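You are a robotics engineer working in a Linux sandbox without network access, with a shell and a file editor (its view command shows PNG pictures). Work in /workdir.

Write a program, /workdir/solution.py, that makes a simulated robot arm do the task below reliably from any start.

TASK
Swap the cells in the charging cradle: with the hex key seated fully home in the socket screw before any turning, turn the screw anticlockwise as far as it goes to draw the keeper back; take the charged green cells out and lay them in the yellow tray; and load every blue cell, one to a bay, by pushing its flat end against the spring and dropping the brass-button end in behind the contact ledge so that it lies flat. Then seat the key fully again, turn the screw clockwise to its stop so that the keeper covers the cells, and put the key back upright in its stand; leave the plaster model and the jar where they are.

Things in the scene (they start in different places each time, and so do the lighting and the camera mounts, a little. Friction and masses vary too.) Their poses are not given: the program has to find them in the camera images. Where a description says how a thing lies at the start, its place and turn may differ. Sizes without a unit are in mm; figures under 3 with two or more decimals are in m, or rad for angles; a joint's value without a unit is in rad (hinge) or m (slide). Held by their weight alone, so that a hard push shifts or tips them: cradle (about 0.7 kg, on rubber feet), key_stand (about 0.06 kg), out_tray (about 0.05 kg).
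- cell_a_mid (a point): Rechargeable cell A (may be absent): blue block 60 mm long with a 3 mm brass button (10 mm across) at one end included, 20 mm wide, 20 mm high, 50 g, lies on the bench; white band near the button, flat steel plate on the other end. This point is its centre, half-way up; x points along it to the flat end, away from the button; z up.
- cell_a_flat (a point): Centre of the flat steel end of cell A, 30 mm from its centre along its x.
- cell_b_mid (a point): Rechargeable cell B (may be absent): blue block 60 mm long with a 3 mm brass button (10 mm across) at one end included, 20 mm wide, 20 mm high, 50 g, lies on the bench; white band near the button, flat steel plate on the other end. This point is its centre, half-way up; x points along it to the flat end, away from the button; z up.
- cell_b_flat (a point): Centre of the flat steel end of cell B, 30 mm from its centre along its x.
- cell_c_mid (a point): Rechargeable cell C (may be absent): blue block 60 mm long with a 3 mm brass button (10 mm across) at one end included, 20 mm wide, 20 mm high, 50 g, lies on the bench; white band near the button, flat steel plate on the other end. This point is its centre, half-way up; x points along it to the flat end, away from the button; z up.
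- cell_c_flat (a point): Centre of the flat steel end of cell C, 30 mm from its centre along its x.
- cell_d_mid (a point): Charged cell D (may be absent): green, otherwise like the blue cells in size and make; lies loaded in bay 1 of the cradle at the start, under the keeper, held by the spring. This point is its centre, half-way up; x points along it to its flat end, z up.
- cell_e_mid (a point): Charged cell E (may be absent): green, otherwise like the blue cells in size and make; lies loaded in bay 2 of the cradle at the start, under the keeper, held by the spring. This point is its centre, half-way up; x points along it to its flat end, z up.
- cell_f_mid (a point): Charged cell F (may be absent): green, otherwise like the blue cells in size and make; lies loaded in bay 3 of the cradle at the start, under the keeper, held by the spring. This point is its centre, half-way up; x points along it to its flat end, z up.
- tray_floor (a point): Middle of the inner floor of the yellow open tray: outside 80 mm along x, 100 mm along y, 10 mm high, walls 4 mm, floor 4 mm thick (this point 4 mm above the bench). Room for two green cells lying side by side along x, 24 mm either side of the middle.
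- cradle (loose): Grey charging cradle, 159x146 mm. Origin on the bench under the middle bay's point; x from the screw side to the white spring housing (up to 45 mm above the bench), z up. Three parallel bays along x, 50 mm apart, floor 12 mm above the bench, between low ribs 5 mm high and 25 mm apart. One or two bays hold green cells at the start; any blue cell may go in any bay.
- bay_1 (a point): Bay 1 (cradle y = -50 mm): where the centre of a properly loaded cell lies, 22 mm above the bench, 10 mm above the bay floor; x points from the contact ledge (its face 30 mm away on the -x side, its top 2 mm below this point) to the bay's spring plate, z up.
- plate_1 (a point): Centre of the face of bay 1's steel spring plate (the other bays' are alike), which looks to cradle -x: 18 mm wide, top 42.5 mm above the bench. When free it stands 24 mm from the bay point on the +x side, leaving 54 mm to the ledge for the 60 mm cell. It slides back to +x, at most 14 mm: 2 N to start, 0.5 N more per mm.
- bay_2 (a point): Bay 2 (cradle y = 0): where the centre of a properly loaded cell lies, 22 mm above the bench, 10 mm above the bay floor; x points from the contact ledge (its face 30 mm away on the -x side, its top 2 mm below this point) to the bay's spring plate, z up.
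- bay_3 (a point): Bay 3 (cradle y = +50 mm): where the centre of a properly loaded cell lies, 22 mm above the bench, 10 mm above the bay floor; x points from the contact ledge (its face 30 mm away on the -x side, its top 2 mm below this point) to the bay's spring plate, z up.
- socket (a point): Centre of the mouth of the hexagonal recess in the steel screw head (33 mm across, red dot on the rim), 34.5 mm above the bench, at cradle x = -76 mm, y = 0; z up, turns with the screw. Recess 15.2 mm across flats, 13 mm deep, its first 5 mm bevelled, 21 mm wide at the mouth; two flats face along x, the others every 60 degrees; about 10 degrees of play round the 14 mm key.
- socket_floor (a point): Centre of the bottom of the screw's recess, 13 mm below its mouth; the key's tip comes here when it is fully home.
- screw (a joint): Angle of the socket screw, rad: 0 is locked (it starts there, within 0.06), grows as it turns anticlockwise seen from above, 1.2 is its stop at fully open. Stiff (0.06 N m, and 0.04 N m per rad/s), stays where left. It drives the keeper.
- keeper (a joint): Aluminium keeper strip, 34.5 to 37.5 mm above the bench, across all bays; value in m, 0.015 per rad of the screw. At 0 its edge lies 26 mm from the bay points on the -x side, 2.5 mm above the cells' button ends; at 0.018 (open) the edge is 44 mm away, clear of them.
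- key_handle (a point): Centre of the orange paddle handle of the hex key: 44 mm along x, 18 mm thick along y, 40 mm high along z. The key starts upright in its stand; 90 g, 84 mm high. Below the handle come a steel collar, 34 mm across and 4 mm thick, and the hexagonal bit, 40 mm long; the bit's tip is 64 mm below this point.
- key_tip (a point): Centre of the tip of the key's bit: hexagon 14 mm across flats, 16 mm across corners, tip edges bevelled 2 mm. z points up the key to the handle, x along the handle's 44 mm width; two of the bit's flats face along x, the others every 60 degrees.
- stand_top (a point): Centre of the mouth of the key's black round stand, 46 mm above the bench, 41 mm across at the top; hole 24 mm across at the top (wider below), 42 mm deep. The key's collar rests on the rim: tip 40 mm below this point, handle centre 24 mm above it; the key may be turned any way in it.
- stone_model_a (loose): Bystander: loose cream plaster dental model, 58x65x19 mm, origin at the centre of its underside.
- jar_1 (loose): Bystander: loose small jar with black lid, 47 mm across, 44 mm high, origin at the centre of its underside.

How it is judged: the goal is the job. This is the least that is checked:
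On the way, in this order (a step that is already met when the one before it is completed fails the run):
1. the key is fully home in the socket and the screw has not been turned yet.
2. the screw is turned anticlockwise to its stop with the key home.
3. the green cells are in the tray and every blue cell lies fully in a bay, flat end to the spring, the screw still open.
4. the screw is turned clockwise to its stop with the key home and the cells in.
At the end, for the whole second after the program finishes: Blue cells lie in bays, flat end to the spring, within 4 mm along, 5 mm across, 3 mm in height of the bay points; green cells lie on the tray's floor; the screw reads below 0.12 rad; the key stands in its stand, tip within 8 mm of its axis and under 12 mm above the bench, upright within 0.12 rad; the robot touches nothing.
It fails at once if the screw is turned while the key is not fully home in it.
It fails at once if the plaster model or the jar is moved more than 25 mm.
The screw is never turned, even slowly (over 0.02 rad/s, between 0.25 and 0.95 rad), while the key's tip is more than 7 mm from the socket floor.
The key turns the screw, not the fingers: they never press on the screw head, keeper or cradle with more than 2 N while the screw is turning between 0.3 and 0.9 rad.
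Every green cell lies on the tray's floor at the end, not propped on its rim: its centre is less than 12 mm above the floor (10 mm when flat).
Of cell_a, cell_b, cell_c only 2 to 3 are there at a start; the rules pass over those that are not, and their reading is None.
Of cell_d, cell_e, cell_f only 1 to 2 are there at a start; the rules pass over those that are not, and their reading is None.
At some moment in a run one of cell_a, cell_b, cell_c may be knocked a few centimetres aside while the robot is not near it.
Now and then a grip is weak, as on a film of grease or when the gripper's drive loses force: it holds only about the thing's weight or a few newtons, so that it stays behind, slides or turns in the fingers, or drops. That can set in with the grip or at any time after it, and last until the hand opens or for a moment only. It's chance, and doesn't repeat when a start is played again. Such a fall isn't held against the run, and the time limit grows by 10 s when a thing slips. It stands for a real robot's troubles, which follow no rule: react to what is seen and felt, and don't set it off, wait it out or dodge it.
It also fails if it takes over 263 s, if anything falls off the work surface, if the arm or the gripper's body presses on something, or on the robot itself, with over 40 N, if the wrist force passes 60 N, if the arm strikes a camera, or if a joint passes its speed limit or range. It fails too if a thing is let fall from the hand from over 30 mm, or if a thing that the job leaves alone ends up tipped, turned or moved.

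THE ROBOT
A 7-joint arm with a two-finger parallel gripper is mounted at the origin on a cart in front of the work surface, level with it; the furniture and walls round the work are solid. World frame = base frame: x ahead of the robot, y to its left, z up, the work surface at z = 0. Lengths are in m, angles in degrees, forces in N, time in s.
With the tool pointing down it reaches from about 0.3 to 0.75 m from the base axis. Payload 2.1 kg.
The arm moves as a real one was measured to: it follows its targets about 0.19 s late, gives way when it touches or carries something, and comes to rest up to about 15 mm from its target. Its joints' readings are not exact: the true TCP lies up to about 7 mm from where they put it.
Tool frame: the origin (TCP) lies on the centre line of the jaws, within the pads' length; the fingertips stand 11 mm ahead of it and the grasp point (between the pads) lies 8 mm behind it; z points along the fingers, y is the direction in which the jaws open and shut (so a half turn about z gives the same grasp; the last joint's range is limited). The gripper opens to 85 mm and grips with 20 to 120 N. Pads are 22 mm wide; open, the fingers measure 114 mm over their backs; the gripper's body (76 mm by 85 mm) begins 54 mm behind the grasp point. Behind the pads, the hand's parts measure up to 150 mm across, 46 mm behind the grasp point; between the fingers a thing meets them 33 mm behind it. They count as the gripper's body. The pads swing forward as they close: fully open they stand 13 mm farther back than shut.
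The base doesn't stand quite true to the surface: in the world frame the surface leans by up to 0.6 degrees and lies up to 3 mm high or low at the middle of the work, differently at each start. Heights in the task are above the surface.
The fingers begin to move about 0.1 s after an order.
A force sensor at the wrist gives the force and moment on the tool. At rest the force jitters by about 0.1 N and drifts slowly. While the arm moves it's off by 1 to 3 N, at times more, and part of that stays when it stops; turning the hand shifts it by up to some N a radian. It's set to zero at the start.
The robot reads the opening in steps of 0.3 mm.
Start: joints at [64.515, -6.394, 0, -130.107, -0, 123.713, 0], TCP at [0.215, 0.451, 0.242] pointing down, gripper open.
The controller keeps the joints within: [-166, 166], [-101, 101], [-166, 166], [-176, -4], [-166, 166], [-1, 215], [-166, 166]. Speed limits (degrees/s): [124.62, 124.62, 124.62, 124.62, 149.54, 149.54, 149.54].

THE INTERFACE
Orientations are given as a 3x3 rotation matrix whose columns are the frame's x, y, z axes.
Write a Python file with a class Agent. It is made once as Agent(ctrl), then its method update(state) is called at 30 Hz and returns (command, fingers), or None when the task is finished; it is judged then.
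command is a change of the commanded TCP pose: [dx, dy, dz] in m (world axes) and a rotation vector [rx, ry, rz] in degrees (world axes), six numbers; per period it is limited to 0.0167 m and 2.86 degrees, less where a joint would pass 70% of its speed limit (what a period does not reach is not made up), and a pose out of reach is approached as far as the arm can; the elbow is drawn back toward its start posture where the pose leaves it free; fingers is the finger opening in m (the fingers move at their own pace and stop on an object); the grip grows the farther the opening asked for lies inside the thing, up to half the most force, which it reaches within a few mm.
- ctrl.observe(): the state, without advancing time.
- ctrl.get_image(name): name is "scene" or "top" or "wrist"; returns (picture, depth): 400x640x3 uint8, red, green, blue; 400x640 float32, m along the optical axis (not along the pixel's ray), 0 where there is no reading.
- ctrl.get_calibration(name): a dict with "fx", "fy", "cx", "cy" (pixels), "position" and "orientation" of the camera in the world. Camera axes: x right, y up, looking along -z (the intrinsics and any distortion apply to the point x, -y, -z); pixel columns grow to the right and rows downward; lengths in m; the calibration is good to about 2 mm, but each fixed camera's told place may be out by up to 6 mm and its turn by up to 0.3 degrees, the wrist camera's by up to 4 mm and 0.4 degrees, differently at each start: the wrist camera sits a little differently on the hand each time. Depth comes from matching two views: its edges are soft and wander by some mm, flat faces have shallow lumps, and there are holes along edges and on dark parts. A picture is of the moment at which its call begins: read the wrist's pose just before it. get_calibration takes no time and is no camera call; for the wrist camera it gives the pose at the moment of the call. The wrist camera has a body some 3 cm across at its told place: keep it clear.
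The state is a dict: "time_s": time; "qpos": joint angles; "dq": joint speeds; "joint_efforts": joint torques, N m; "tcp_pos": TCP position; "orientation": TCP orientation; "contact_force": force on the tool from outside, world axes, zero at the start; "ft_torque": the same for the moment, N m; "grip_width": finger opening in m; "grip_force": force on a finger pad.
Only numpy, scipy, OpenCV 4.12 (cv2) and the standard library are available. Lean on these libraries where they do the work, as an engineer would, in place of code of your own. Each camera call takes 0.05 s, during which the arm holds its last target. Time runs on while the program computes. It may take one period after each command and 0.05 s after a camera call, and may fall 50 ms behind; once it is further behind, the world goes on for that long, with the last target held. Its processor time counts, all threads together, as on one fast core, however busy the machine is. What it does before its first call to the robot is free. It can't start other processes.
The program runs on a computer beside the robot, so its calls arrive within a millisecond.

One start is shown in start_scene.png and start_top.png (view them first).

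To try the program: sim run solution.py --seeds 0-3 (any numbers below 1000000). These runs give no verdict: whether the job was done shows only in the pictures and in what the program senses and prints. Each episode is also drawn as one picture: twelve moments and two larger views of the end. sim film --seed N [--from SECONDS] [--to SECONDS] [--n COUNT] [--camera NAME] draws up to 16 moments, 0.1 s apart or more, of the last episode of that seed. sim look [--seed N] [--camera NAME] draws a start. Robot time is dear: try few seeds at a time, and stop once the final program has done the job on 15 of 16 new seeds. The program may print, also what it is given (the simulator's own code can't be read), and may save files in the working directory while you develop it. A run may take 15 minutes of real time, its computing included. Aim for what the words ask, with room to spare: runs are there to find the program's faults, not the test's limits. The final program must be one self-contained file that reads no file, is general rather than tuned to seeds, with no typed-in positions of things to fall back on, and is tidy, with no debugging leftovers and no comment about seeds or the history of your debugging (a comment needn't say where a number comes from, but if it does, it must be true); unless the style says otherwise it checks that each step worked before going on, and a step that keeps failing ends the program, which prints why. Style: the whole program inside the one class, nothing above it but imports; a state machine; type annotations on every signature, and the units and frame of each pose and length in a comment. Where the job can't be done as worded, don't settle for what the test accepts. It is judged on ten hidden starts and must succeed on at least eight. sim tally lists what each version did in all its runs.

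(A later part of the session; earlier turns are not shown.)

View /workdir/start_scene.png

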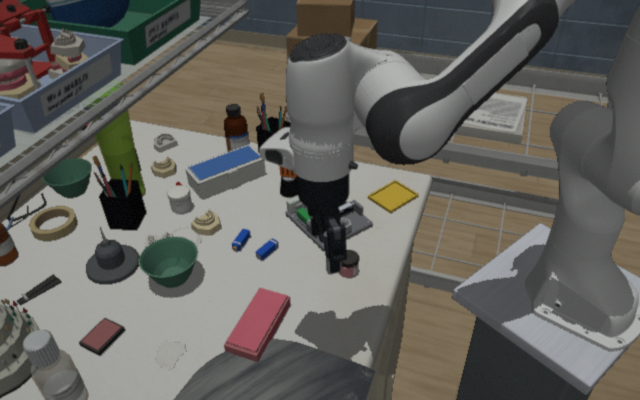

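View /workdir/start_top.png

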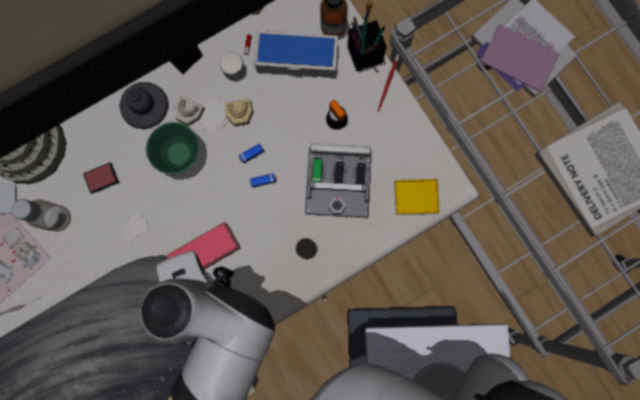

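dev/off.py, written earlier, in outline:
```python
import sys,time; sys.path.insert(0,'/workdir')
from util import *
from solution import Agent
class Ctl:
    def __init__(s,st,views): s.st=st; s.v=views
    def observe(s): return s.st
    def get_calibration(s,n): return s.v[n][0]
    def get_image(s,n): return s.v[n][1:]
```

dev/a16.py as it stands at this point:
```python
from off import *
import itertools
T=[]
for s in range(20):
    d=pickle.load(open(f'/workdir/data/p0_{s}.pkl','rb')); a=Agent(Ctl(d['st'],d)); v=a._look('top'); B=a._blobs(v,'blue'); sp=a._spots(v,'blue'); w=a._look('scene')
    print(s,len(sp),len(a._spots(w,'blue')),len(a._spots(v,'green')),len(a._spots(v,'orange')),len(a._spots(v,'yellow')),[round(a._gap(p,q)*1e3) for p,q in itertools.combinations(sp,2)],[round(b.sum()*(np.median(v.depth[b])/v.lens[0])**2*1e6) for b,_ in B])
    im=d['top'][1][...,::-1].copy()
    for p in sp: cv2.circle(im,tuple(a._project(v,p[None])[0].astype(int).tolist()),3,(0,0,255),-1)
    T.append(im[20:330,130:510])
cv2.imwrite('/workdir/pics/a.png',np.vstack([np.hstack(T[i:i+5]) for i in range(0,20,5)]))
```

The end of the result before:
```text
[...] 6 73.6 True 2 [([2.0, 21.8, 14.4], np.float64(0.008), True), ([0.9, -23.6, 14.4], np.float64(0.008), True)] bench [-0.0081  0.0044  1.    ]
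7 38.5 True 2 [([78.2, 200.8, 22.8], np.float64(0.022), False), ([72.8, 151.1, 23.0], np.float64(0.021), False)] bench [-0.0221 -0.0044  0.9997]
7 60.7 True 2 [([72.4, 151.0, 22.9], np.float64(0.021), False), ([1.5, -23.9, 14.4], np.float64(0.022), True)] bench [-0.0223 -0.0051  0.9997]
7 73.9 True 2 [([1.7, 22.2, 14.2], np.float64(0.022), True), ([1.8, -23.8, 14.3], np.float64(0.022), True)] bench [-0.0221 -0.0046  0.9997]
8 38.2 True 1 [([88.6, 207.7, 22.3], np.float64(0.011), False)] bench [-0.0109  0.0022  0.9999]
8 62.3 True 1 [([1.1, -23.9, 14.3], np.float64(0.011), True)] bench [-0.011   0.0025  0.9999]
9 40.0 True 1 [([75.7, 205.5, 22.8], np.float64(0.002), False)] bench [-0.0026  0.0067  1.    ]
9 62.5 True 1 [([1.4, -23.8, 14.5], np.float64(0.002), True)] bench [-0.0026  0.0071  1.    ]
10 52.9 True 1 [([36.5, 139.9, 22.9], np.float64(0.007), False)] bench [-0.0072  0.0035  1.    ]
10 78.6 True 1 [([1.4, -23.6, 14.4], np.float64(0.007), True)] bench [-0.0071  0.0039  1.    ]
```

```bash
cd /workdir/dev && cat > a18.py <<'E'
from off import *
import sys,pickle
from multiprocessing import Pool
def work(seed):
  out=[]
  if isinstance(seed,str): P=[(c,d['st'],*d[c],{}) for d in [pickle.load(open(f'/workdir/data/p0_{seed}.pkl','rb'))] for c in('top',)]
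  else: S,P=load(seed)
  for cam,st,cal,im,dep,ex in P:
    if ex.get('carried'): continue
    a=Agent(Ctl(st,{cam:(cal,im,dep)})); a.__dict__.update(ex); v=a._look(cam)
    for c in a.HUES:
        low,high=a.HUES[c]; (least,most),(lo,hi),pal=a.PATCHES[c]
        mask=a._coloured(v,c)&~(np.abs(v.height-.05)>.07); n,L,stt,_=cv2.connectedComponentsWithStats(mask.astype(np.uint8))
        for k in range(1,n):
            if stt[k,4]<40: continue
            b=L==k; kn=b&(v.depth>0)
            if kn.sum()<20: continue
            ar=b.sum()*(np.median(v.depth[kn])/v.lens[0])**2; m=np.median(v.points[kn],axis=0); h=np.median(v.height[kn]); H=np.median(v.hsv[b],axis=0)
            if least<ar<most and lo<h<hi and .25<np.hypot(*m[:2])<.79:
                x,y,w,hh=stt[k,:4]; cx,cy=x+w//2,y+hh//2; r=max(w,hh)//2+8
                th=cv2.resize(im[max(0,cy-r):cy+r,max(0,cx-r):cx+r],(64,64))
                out.append((c,seed,cam,round(st['time_s'],1),H,np.percentile(v.hsv[b][:,0],95),ar,h,m,low+1<H[0]<high-3 and H[1]>pal,th))
  return out
if __name__=='__main__':
  O=sum(Pool(4).map(work,[104,1,2,3,4,5,6,7,8,9,10]+[str(i) for i in range(20)]),[]); pickle.dump(O,open('/tmp/O.pkl','wb')); T=[]
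  for c in Agent.HUES:
    A=[o for o in O if o[0]==c and o[9]]; H=np.array([o[4] for o in A]); print(c,len(A),'hue',np.percentile(H[:,0],[0,2,50,98,100]),'sat',np.percentile(H[:,1],[0,2,50,100]),'val',np.percentile(H[:,2],[0,2,50,100]),'area',np.percentile([o[6]*1e6 for o in A],[0,2,50,98,100]).round())
    for o in O:
        if o[0]==c and not o[9]: print('   rej',len(T),o[1:5],o[5],round(o[6]*1e6),round(o[7]*1e3),o[8].round(2)); t=o[10][...,::-1].copy(); cv2.putText(t,str(len(T)),(1,12),0,.4,(255,255,255)); T.append(t)
  while len(T)%16: T.append(T[0]*0)
  cv2.imwrite('/workdir/pics/a.png',np.vstack([np.hstack(T[i:i+16]) for i in range(0,len(T),16)]))
E
python3 a18.py
```

View /workdir/pics/a.png

```text
blue 760 hue [108. 109. 109. 113. 115.] sat [ 86. 112. 182. 225.] val [ 43.   66.  134.5 182. ] area [ 414.  501.  874. 1429. 1551.]
   rej 0 ('17', 'top', 0.0, array([125.,  94.,  92.])) 126.0 499 61 [ 0.68 -0.19  0.06]
   rej 1 ('19', 'top', 0.0, array([125.,  98., 100.])) 126.0 436 55 [ 0.69 -0.2   0.05]
green 448 hue [56. 59. 67. 69. 70.] sat [ 86.    90.   157.25 213.  ] val [ 42.  52. 107. 173.] area [ 481.  736.  916. 1403. 1451.]
   rej 2 (104, 'wrist', 59.2, array([57., 83., 70.])) 65.0 755 24 [ 0.47 -0.03  0.02]
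   rej 3 (104, 'wrist', 61.3, array([56., 81., 70.])) 65.0 750 24 [ 0.47 -0.03  0.02]
   rej 4 (104, 'wrist', 64.8, array([59., 83., 68.])) 61.0 620 24 [0.47 0.01 0.02]
   rej 5 (104, 'wrist', 64.8, array([57., 80., 69.])) 59.0 654 24 [ 0.47 -0.03  0.02]
   rej 6 (104, 'wrist', 67.0, array([57., 85., 71.])) 65.0 772 24 [ 0.47 -0.03  0.02]
   rej 7 (104, 'wrist', 70.5, array([59., 84., 68.])) 61.0 634 24 [0.47 0.01 0.02]
   rej 8 (104, 'wrist', 70.5, array([57., 81., 69.])) 59.0 646 24 [ 0.47 -0.03  0.02]
   rej 9 (104, 'wrist', 72.7, array([56., 83., 70.])) 65.0 745 24 [ 0.47 -0.03  0.02]
   rej 10 (104, 'wrist', 76.2, array([59., 83., 68.])) 61.0 624 24 [0.47 0.01 0.02]
   rej 11 (104, 'wrist', 76.2, array([56., 80., 70.])) 59.0 668 24 [ 0.47 -0.03  0.02]
   rej 12 (104, 'wrist', 78.4, array([56., 83., 70.])) 65.0 753 24 [ 0.47 -0.03  0.02]
   rej 13 (104, 'wrist', 82.0, array([59., 83., 68.])) 61.0 632 24 [0.47 0.01 0.02]
   rej 14 (104, 'wrist', 82.0, array([57., 80., 70.])) 59.0 662 24 [ 0.47 -0.03  0.02]
   rej 15 (104, 'wrist', 84.2, array([57., 83., 70.])) 65.0 750 24 [ 0.47 -0.03  0.02]
   rej 16 (104, 'wrist', 87.7, array([59., 83., 68.])) 61.0 633 24 [0.47 0.01 0.02]
   rej 17 (104, 'wrist', 87.7, array([57., 80., 69.])) 59.0 667 24 [ 0.47 -0.03  0.02]
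   rej 18 (104, 'wrist', 89.9, array([56., 83., 70.])) 65.0 757 24 [ 0.47 -0.03  0.02]
   rej 19 (104, 'wrist', 93.4, array([59., 83., 68.])) 61.0 632 24 [0.47 0.01 0.02]
   rej 20 (104, 'wrist', 93.4, array([56., 81., 70.])) 59.0 664 24 [ 0.47 -0.03  0.02]
   rej 21 (10, 'wrist', 121.8, array([76., 87., 56.])) 77.0 687 55 [0.52 0.59 0.06]
orange 200 hue [ 9.  9. 11. 13. 14.] sat [136. 138. 203. 248.] val [ 67.   69.  107.5 188.5] area [ 411.  492.  913. 1536. 1749.]
   rej 22 (2, 'top', 0.0, array([ 19.,  95., 108.])) 19.0 411 22 [0.65 0.44 0.03]
   rej 23 (4, 'wrist', 24.2, array([18., 84., 86.])) 19.0 552 11 [0.65 0.41 0.02]
   rej 24 (4, 'wrist', 25.3, array([18., 80., 87.])) 19.0 611 11 [0.65 0.42 0.02]
   rej 25 (4, 'wrist', 26.1, array([18., 80., 86.])) 19.0 588 12 [0.65 0.42 0.02]
   rej 26 (4, 'wrist', 47.5, array([18., 88., 88.])) 19.0 1028 11 [0.66 0.41 0.01]
   rej 27 (4, 'wrist', 48.4, array([18., 88., 87.])) 19.0 994 11 [0.66 0.41 0.01]
   rej 28 (4, 'wrist', 65.5, array([18., 84., 78.])) 19.0 450 10 [0.64 0.42 0.02]
   rej 29 (4, 'wrist', 66.6, array([18., 83., 78.])) 19.0 404 10 [0.64 0.42 0.02]
   rej 30 (4, 'wrist', 97.0, array([18., 94., 95.])) 19.0 478 10 [0.64 0.43 0.01]
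   rej 31 (4, 'wrist', 97.9, array([18., 87., 96.])) 19.0 557 10 [0.64 0.43 0.02]
   rej 32 (4, 'wrist', 105.6, array([18. , 93. , 91.5])) 19.0 514 10 [0.64 0.42 0.01]
   rej 33 (4, 'wrist', 106.5, array([18., 88., 92.])) 19.0 412 8 [0.64 0.43 0.01]
   rej 34 (4, 'wrist', 117.1, array([18., 94., 96.])) 19.0 464 10 [0.64 0.43 0.01]
   rej 35 (4, 'wrist', 125.9, array([18., 93., 94.])) 19.0 567 10 [0.64 0.43 0.01]
   rej 36 (4, 'wrist', 126.7, array([18., 91., 94.])) 19.0 456 11 [0.64 0.43 0.02]
   rej 37 (4, 'wrist', 137.0, array([18., 94., 94.])) 19.0 527 10 [0.64 0.43 0.01]
   rej 38 (4, 'wrist', 137.4, array([18., 93., 94.])) 19.0 532 10 [0.64 0.43 0.01]
   rej 39 (4, 'wrist', 157.5, array([18., 93., 93.])) 19.0 511 10 [0.64 0.42 0.01]
   rej 40 (4, 'wrist', 157.8, array([18., 93., 94.])) 19.0 525 10 [0.64 0.43 0.01]
   rej 41 (4, 'wrist', 159.9, array([18., 81., 84.])) 19.0 550 11 [0.64 0.42 0.02]
   rej 42 (4, 'wrist', 173.8, array([18., 94., 92.])) 19.0 534 10 [0.64 0.43 0.01]
   rej 43 (4, 'wrist', 174.2, array([18., 94., 91.])) 19.0 513 10 [0.64 0.42 0.01]
   rej 44 (5, 'top', 0.0, array([ 16., 108.,  91.])) 17.0 1845 55 [ 0.42 -0.3   0.04]
   rej 45 (5, 'top', 0.0, array([15., 84., 60.])) 17.0 1194 46 [0.32 0.31 0.04]
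   rej 46 (5, 'top', 0.0, array([ 16.,  77., 118.])) 17.0 811 13 [0.3  0.49 0.01]
   rej 47 (5, 'wrist', 5.6, array([16., 96., 92.])) 18.0 878 11 [0.62 0.42 0.01]
   rej 48 (5, 'wrist', 5.6, array([17., 95., 93.])) 19.0 499 27 [0.63 0.43 0.03]
   rej 49 (5, 'wrist', 30.2, array([16. , 92.5, 94. ])) 18.0 919 11 [0.62 0.42 0.01]
   rej 50 (5, 'wrist', 30.2, array([17., 90., 99.])) 19.0 583 27 [0.63 0.43 0.03]
   rej 51 (5, 'wrist', 33.7, array([ 17.,  95., 102.])) 18.0 650 10 [0.61 0.42 0.01]
   rej 52 (5, 'wrist', 34.4, array([ 16.,  96., 101.])) 18.0 884 10 [0.61 0.42 0.01]
   rej 53 (5, 'wrist', 46.8, array([ 16.,  96., 105.])) 17.449999999999932 638 10 [0.61 0.42 0.01]
   rej 54 (5, 'wrist', 59.9, array([ 17.,  95., 103.])) 18.0 675 10 [0.61 0.42 0.01]
   rej 55 (5, 'wrist', 60.2, array([ 17.,  95., 103.])) 18.0 650 10 [0.61 0.42 0.01]
   rej 56 (5, 'wrist', 62.0, array([17., 99., 94.])) 19.0 1891 18 [0.62 0.43 0.02]
   rej 57 (5, 'wrist', 75.7, array([ 17.,  95., 101.])) 18.0 675 10 [0.61 0.42 0.01]
   rej 58 (5, 'wrist', 76.0, array([ 16.,  96., 102.])) 17.0 693 10 [0.61 0.42 0.01]
   rej 59 (5, 'wrist', 77.5, array([16., 96., 93.])) 18.0 734 10 [0.6  0.42 0.01]
   rej 60 (5, 'wrist', 88.5, array([16., 95., 99.])) 18.0 730 9 [0.61 0.42 0.01]
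   rej 61 (5, 'wrist', 88.8, array([ 16.,  96., 101.])) 18.0 686 10 [0.61 0.42 0.01]
   rej 62 (5, 'wrist', 90.9, array([16., 95., 93.])) 18.0 926 11 [0.62 0.42 0.01]
   rej 63 (5, 'wrist', 90.9, array([17., 92., 95.])) 19.0 556 26 [0.63 0.43 0.03]
   rej 64 (5, 'wrist', 115.6, array([16., 96., 92.])) 18.0 885 12 [0.62 0.41 0.01]
   rej 65 (5, 'wrist', 115.6, array([17., 94., 90.])) 19.0 490 27 [0.63 0.43 0.03]
   rej 66 (6, 'wrist', 5.7, array([18., 86., 77.])) 19.0 463 10 [0.68 0.39 0.01]
   rej 67 (6, 'wrist', 37.7, array([18., 85., 78.])) 19.0 562 11 [0.68 0.39 0.01]
   rej 68 (6, 'wrist', 76.5, array([18., 85., 68.])) 19.0 460 10 [0.66 0.4  0.02]
   rej 69 (6, 'wrist', 83.9, array([19., 85., 67.])) 19.0 532 11 [0.67 0.4  0.02]
   rej 70 (6, 'wrist', 138.0, array([18., 86., 76.])) 19.0 548 11 [0.68 0.39 0.01]
   rej 71 (6, 'wrist', 163.4, array([18., 86., 77.])) 19.0 537 11 [0.68 0.39 0.01]
   rej 72 (7, 'wrist', 5.6, array([18., 81., 81.])) 19.0 1039 12 [0.63 0.4  0.02]
   rej 73 (7, 'wrist', 5.6, array([ 18. ,  80. , 125.5])) 19.0 1157 27 [0.64 0.42 0.03]
   rej 74 (7, 'wrist', 36.4, array([18., 81., 81.])) 19.0 995 12 [0.63 0.4  0.02]
   rej 75 (7, 'wrist', 36.4, array([ 19. ,  80.5, 113. ])) 19.0 951 27 [0.64 0.42 0.03]
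   rej 76 (7, 'wrist', 40.2, array([18., 81., 84.])) 19.0 1020 13 [0.62 0.41 0.02]
   rej 77 (7, 'wrist', 40.2, array([ 18.,  80., 125.])) 19.0 970 27 [0.63 0.42 0.03]
   rej 78 (7, 'wrist', 40.9, array([18., 81., 80.])) 19.0 953 13 [0.62 0.41 0.02]
   rej 79 (7, 'wrist', 40.9, array([ 18.,  80., 125.])) 19.0 1126 27 [0.63 0.42 0.03]
   rej 80 (7, 'wrist', 49.0, array([17., 78., 83.])) 19.0 1024 13 [0.62 0.41 0.02]
   rej 81 (7, 'wrist', 49.0, array([ 18.,  79., 121.])) 19.0 956 27 [0.63 0.42 0.03]
   rej 82 (7, 'wrist', 49.8, array([18., 81., 80.])) 19.0 954 13 [0.62 0.41 0.02]
   rej 83 (7, 'wrist', 49.8, array([ 18.,  80., 127.])) 19.0 1146 27 [0.63 0.42 0.03]
   rej 84 (7, 'wrist', 62.4, array([18., 79., 84.])) 19.0 981 13 [0.62 0.41 0.02]
   rej 85 (7, 'wrist', 62.4, array([ 18.,  79., 119.])) 19.0 852 27 [0.63 0.42 0.03]
   rej 86 (7, 'wrist', 63.4, array([17., 78., 83.])) 19.0 1083 12 [0.62 0.4  0.02]
   rej 87 (7, 'wrist', 63.4, array([ 18.,  78., 105.])) 19.0 760 27 [0.64 0.41 0.03]
   rej 88 (7, 'wrist', 75.7, array([18., 80., 85.])) 19.0 1029 13 [0.62 0.41 0.02]
   rej 89 (7, 'wrist', 75.7, array([ 18.,  79., 123.])) 19.0 860 27 [0.63 0.42 0.03]
   rej 90 (7, 'wrist', 94.5, array([18., 81., 84.])) 19.0 1021 13 [0.62 0.41 0.02]
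   rej 91 (7, 'wrist', 94.5, array([ 18.,  80., 125.])) 19.0 975 27 [0.63 0.42 0.03]
   rej 92 (7, 'wrist', 95.3, array([17., 79., 81.])) 19.0 973 13 [0.62 0.41 0.02]
   rej 93 (7, 'wrist', 95.3, array([ 18.,  79., 124.])) 19.0 1098 27 [0.63 0.42 0.03]
   rej 94 (7, 'wrist', 105.0, array([18., 79., 84.])) 19.0 994 13 [0.62 0.41 0.02]
   rej 95 (7, 'wrist', 105.0, array([ 18.,  79., 125.])) 19.0 905 27 [0.63 0.42 0.03]
   rej 96 (7, 'wrist', 105.3, array([18., 79., 84.])) 19.0 997 13 [0.62 0.41 0.02]
   rej 97 (7, 'wrist', 105.3, array([ 18.,  79., 125.])) 19.0 842 27 [0.63 0.42 0.03]
   rej 98 (7, 'wrist', 122.8, array([18., 79., 84.])) 19.0 1005 12 [0.62 0.41 0.02]
   rej 99 (7, 'wrist', 122.8, array([ 18.,  79., 123.])) 19.0 908 27 [0.63 0.42 0.03]
   rej 100 (7, 'wrist', 123.2, array([18., 79., 84.])) 19.0 996 13 [0.62 0.41 0.02]
   rej 101 (7, 'wrist', 123.2, array([ 18.,  79., 122.])) 19.0 893 27 [0.63 0.42 0.03]
   rej 102 (7, 'wrist', 125.2, array([18., 81., 81.])) 19.0 1000 12 [0.63 0.4  0.02]
   rej 103 (7, 'wrist', 125.2, array([ 19.,  81., 111.])) 19.0 927 27 [0.64 0.42 0.03]
   rej 104 (7, 'wrist', 149.5, array([18., 81., 81.])) 19.0 1009 13 [0.63 0.4  0.02]
   rej 105 (7, 'wrist', 149.5, array([ 19.,  81., 108.])) 19.0 801 28 [0.64 0.41 0.03]
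   rej 106 (8, 'top', 0.0, array([13., 76., 98.])) 14.0 1995 74 [ 0.54 -0.07  0.08]
   rej 107 (8, 'top', 0.0, array([ 15.,  99., 126.])) 16.0 2936 50 [ 0.49 -0.25  0.06]
   rej 108 (8, 'top', 0.0, array([ 15.,  98., 105.])) 16.0 2070 49 [ 0.37 -0.33  0.05]
   rej 109 (8, 'top', 0.0, array([ 13.,  77., 100.])) 14.0 2505 76 [ 0.37 -0.17  0.08]
   rej 110 (8, 'top', 0.0, array([13., 84., 63.])) 15.0 1302 42 [0.3  0.27 0.05]
   rej 111 (8, 'wrist', 3.7, array([15., 98., 89.])) 17.0 543 10 [0.66 0.42 0.01]
   rej 112 (8, 'wrist', 3.7, array([15., 97., 89.])) 17.0 564 10 [0.66 0.42 0.01]
   rej 113 (8, 'wrist', 3.8, array([15., 98., 88.])) 17.0 542 9 [0.66 0.42 0.01]
   rej 114 (8, 'wrist', 3.8, array([15., 99., 89.])) 17.0 542 9 [0.66 0.42 0.01]
   rej 115 (8, 'wrist', 3.9, array([15., 98., 89.])) 17.0 549 9 [0.66 0.42 0.01]
   rej 116 (8, 'wrist', 5.4, array([16., 97., 86.])) 18.0 914 11 [0.66 0.42 0.01]
   rej 117 (8, 'wrist', 35.9, array([15., 97., 88.])) 18.0 944 12 [0.66 0.42 0.01]
   rej 118 (8, 'wrist', 41.2, array([15., 97., 90.])) 18.0 1120 11 [0.65 0.43 0.01]
   rej 119 (8, 'wrist', 51.2, array([15., 98., 91.])) 17.0 1101 11 [0.65 0.43 0.01]
   rej 120 (8, 'wrist', 90.9, array([14., 95., 88.])) 17.0 698 10 [0.66 0.42 0.01]
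   rej 121 (8, 'top', 101.1, array([ 14.,  79., 137.])) 15.0 1367 19 [0.4  0.07 0.02]
   rej 122 (8, 'top', 101.1, array([14., 83., 53.])) 17.0 1305 36 [0.3  0.27 0.04]
   rej 123 (8, 'top', 111.9, array([15., 90., 96.])) 17.0 2623 62 [0.75 0.05 0.07]
   rej 124 (8, 'top', 111.9, array([13., 77., 98.])) 14.0 3013 74 [ 0.44 -0.13  0.08]
   rej 125 (8, 'top', 111.9, array([ 14.,  79., 136.])) 15.0 1412 26 [0.4  0.07 0.03]
   rej 126 (8, 'top', 111.9, array([13., 83., 53.])) 17.0 1174 36 [0.3  0.27 0.04]
   rej 127 (8, 'top', 127.0, array([13., 76., 98.])) 14.0 2778 68 [ 0.54 -0.06  0.07]
   rej 128 (8, 'top', 127.0, array([ 14.,  78., 139.])) 17.0 1167 19 [0.4  0.08 0.02]
   rej 129 (8, 'top', 127.0, array([14., 83., 54.])) 17.0 993 38 [0.3  0.27 0.04]
   rej 130 (8, 'top', 127.0, array([14., 86., 99.])) 16.0 3698 76 [ 0.1  -0.32  0.08]
   rej 131 (8, 'wrist', 129.0, array([16., 97., 86.])) 18.0 937 12 [0.66 0.42 0.01]
   rej 132 (8, 'wrist', 152.5, array([15., 98., 87.])) 18.0 944 11 [0.66 0.42 0.01]
   rej 133 ('5', 'top', 0.0, array([ 16., 104.,  97.])) 18.0 2263 13 [0.78 0.05 0.  ]
   rej 134 ('5', 'top', 0.0, array([15., 82., 60.])) 17.0 1217 44 [0.32 0.31 0.04]
   rej 135 ('5', 'top', 0.0, array([ 16.,  78., 119.])) 17.0 807 14 [0.3  0.48 0.01]
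   rej 136 ('8', 'top', 0.0, array([13., 75., 96.])) 15.0 666 69 [ 0.62 -0.03  0.07]
   rej 137 ('8', 'top', 0.0, array([13., 75., 99.])) 15.0 1097 63 [ 0.46 -0.12  0.07]
   rej 138 ('8', 'top', 0.0, array([ 13.,  77., 100.])) 14.0 2268 71 [ 0.32 -0.19  0.08]
   rej 139 ('8', 'top', 0.0, array([13., 82., 63.])) 16.0 1282 39 [0.3  0.27 0.05]
   rej 140 ('8', 'top', 0.0, array([ 15.,  95., 108.])) 16.0 3001 79 [ 0.07 -0.34  0.09]
   rej 141 ('17', 'top', 0.0, array([ 18.,  94., 136.])) 19.0 2689 19 [0.66 0.41 0.02]
   rej 142 ('19', 'top', 0.0, array([ 18.,  88., 148.])) 19.0 2541 21 [0.64 0.45 0.02]
yellow 295 hue [21. 22. 25. 29. 30.] sat [152.   156.52 196.   255.  ] val [ 78.  89. 177. 229.] area [3559. 3806. 6663. 8929. 9022.]
```

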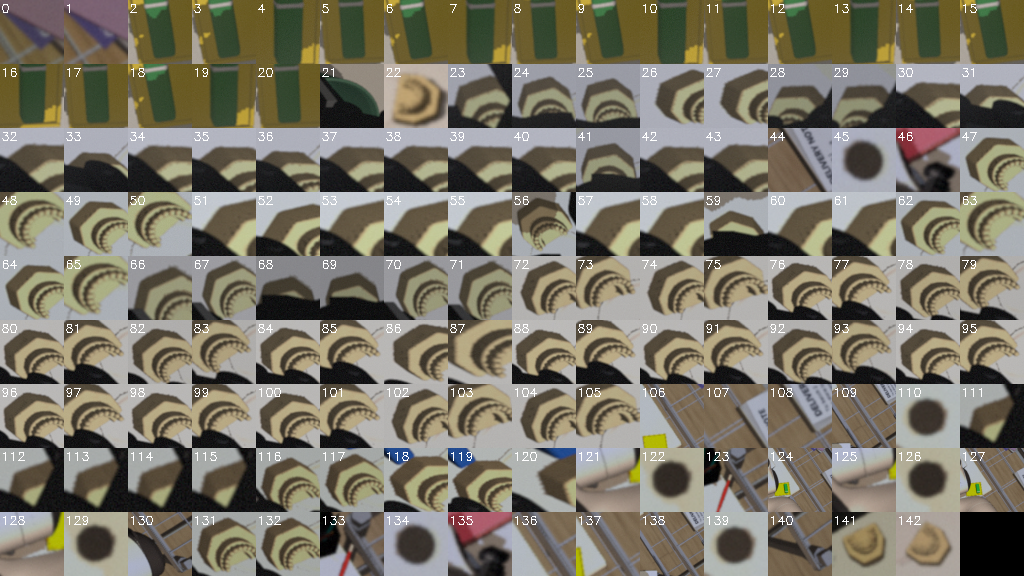

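```bash
cd /workdir/dev && cat > a19.py <<'E'
from off import *
S,P=load(104); T=[]
for t in(45.9,59.2,64.8):
    cam,st,cal,im,dep,ex=min(P,key=lambda p:abs(p[1]['time_s']-t)); a=Agent(Ctl(st,{cam:(cal,im,dep)})); a.__dict__.update(ex); v=a._look()
    print(np.percentile(im.reshape(-1,3),[1,5,50,95],axis=0))
    h,s,vv=cv2.split(v.hsv); m=(h>=45)&(h<=77)
    vis=np.zeros_like(im); vis[m&(s>35)]=(255,0,0); vis[m&(s>50)]=(0,255,255); vis[m&(s>72)]=(0,255,0)
    T.append(np.vstack([im[...,::-1],vis]))
cv2.imwrite('/workdir/pics/a.png',np.hstack(T))
import pickle; O=pickle.load(open('/tmp/O.pkl','rb'))
for c in('blue','green','orange'):
    A=sorted([o for o in O if o[0]==c and o[9]],key=lambda o:o[4][1])[:14]; print(c); [print('  ',o[1:5],round(o[6]*1e6),round(o[7]*1e3),o[8].round(2)) for o in A]
E
python3 a19.py
```

View /workdir/pics/a.png

```text
[[ 25.  24.  25.]
 [ 33.  32.  32.]
 [111. 102.  86.]
 [172. 165. 158.]]
[[ 25.  25.  25.]
 [ 34.  33.  32.]
 [110. 101.  87.]
 [173. 167. 159.]]
[[ 27.  26.  27.]
 [ 35.  34.  34.]
 [123. 106.  87.]
 [176. 169. 162.]]
blue
   (9, 'wrist', 112.0, array([114.,  86.,  69.])) 699 20 [0.59 0.38 0.02]
   (9, 'wrist', 65.3, array([114.,  88.,  78.])) 699 20 [0.5  0.31 0.02]
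   (9, 'wrist', 95.8, array([115.,  91.,  71.])) 764 20 [0.35 0.41 0.02]
   (9, 'wrist', 88.2, array([115.,  94.,  73.])) 752 20 [0.35 0.41 0.02]
   (1, 'wrist', 33.5, array([113., 103.,  94.])) 890 20 [0.47 0.47 0.02]
   (1, 'wrist', 42.8, array([113., 103.,  95.])) 921 20 [0.47 0.46 0.02]
   (1, 'wrist', 14.8, array([113., 104.,  95.])) 906 19 [0.47 0.47 0.02]
   (1, 'wrist', 24.1, array([113., 104.,  95.])) 927 19 [0.47 0.47 0.02]
   (1, 'wrist', 52.6, array([113., 104.,  95.])) 919 20 [0.47 0.46 0.02]
   (1, 'wrist', 5.2, array([113. , 109.5,  96. ])) 892 20 [0.61 0.35 0.02]
   (1, 'wrist', 12.9, array([113., 112.,  91.])) 1295 19 [0.47 0.46 0.02]
   (1, 'wrist', 12.9, array([113., 112.,  88.])) 658 20 [0.61 0.36 0.02]
   (1, 'wrist', 13.4, array([113., 112.,  90.])) 1294 19 [0.47 0.46 0.02]
   (1, 'wrist', 22.3, array([113., 112.,  88.])) 659 20 [0.61 0.36 0.02]
green
   (104, 'wrist', 45.9, array([56., 86., 70.])) 774 24 [ 0.47 -0.03  0.02]
   (104, 'wrist', 61.3, array([59., 88., 67.])) 753 24 [0.47 0.01 0.02]
   (104, 'wrist', 59.2, array([59., 89., 67.])) 753 24 [0.47 0.01 0.02]
   (104, 'wrist', 72.7, array([59., 89., 66.])) 760 24 [0.47 0.01 0.02]
   (104, 'wrist', 78.4, array([59., 89., 66.])) 756 24 [0.47 0.01 0.02]
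   (104, 'wrist', 84.2, array([59., 89., 66.])) 750 24 [0.47 0.01 0.02]
   (104, 'wrist', 89.9, array([59., 89., 66.])) 754 24 [0.47 0.01 0.02]
   (1, 'wrist', 134.0, array([63., 89., 67.])) 759 20 [0.48 0.11 0.02]
   (104, 'wrist', 3.7, array([67., 90., 71.])) 770 33 [0.51 0.16 0.03]
   (104, 'wrist', 3.8, array([67., 90., 71.])) 785 32 [0.51 0.16 0.03]
   (104, 'wrist', 3.8, array([67., 90., 71.])) 785 32 [0.51 0.16 0.03]
   (104, 'wrist', 3.9, array([67., 90., 71.])) 777 32 [0.51 0.16 0.03]
   (104, 'wrist', 67.0, array([59., 90., 67.])) 786 24 [0.47 0.01 0.02]
   (104, 'wrist', 3.9, array([67. , 90.5, 71. ])) 782 33 [0.51 0.16 0.03]
orange
   (104, 'wrist', 5.7, array([  9., 136., 106.])) 913 88 [0.66 0.22 0.09]
   (1, 'wrist', 51.1, array([  9., 136., 104.])) 1391 21 [0.6  0.33 0.02]
   (104, 'wrist', 29.9, array([  9., 138., 108.])) 808 89 [0.66 0.22 0.09]
   (1, 'wrist', 50.3, array([  9., 138., 102.])) 1358 21 [0.6  0.33 0.02]
   (1, 'wrist', 68.1, array([  9., 138., 103.])) 1349 21 [0.62 0.13 0.02]
   (1, 'wrist', 68.8, array([ 10., 138., 103.])) 1350 21 [0.62 0.13 0.02]
   (1, 'wrist', 12.9, array([ 10., 139., 104.])) 1457 31 [0.6  0.32 0.03]
   (1, 'wrist', 22.3, array([ 10., 139., 104.])) 1452 31 [0.6  0.32 0.03]
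   (1, 'wrist', 22.7, array([ 10., 139., 104.])) 1450 31 [0.6  0.32 0.03]
   (1, 'wrist', 31.6, array([ 10., 139., 104.])) 1446 31 [0.6  0.32 0.03]
   (1, 'wrist', 32.0, array([ 10., 139., 104.])) 1458 31 [0.6  0.32 0.03]
   (1, 'wrist', 41.0, array([ 10., 139., 104.])) 1446 31 [0.6  0.32 0.03]
   (1, 'wrist', 41.4, array([ 10., 139., 104.])) 1450 31 [0.6  0.32 0.03]
   (1, 'wrist', 13.4, array([ 10., 140., 104.])) 1451 31 [0.6  0.32 0.03]
```

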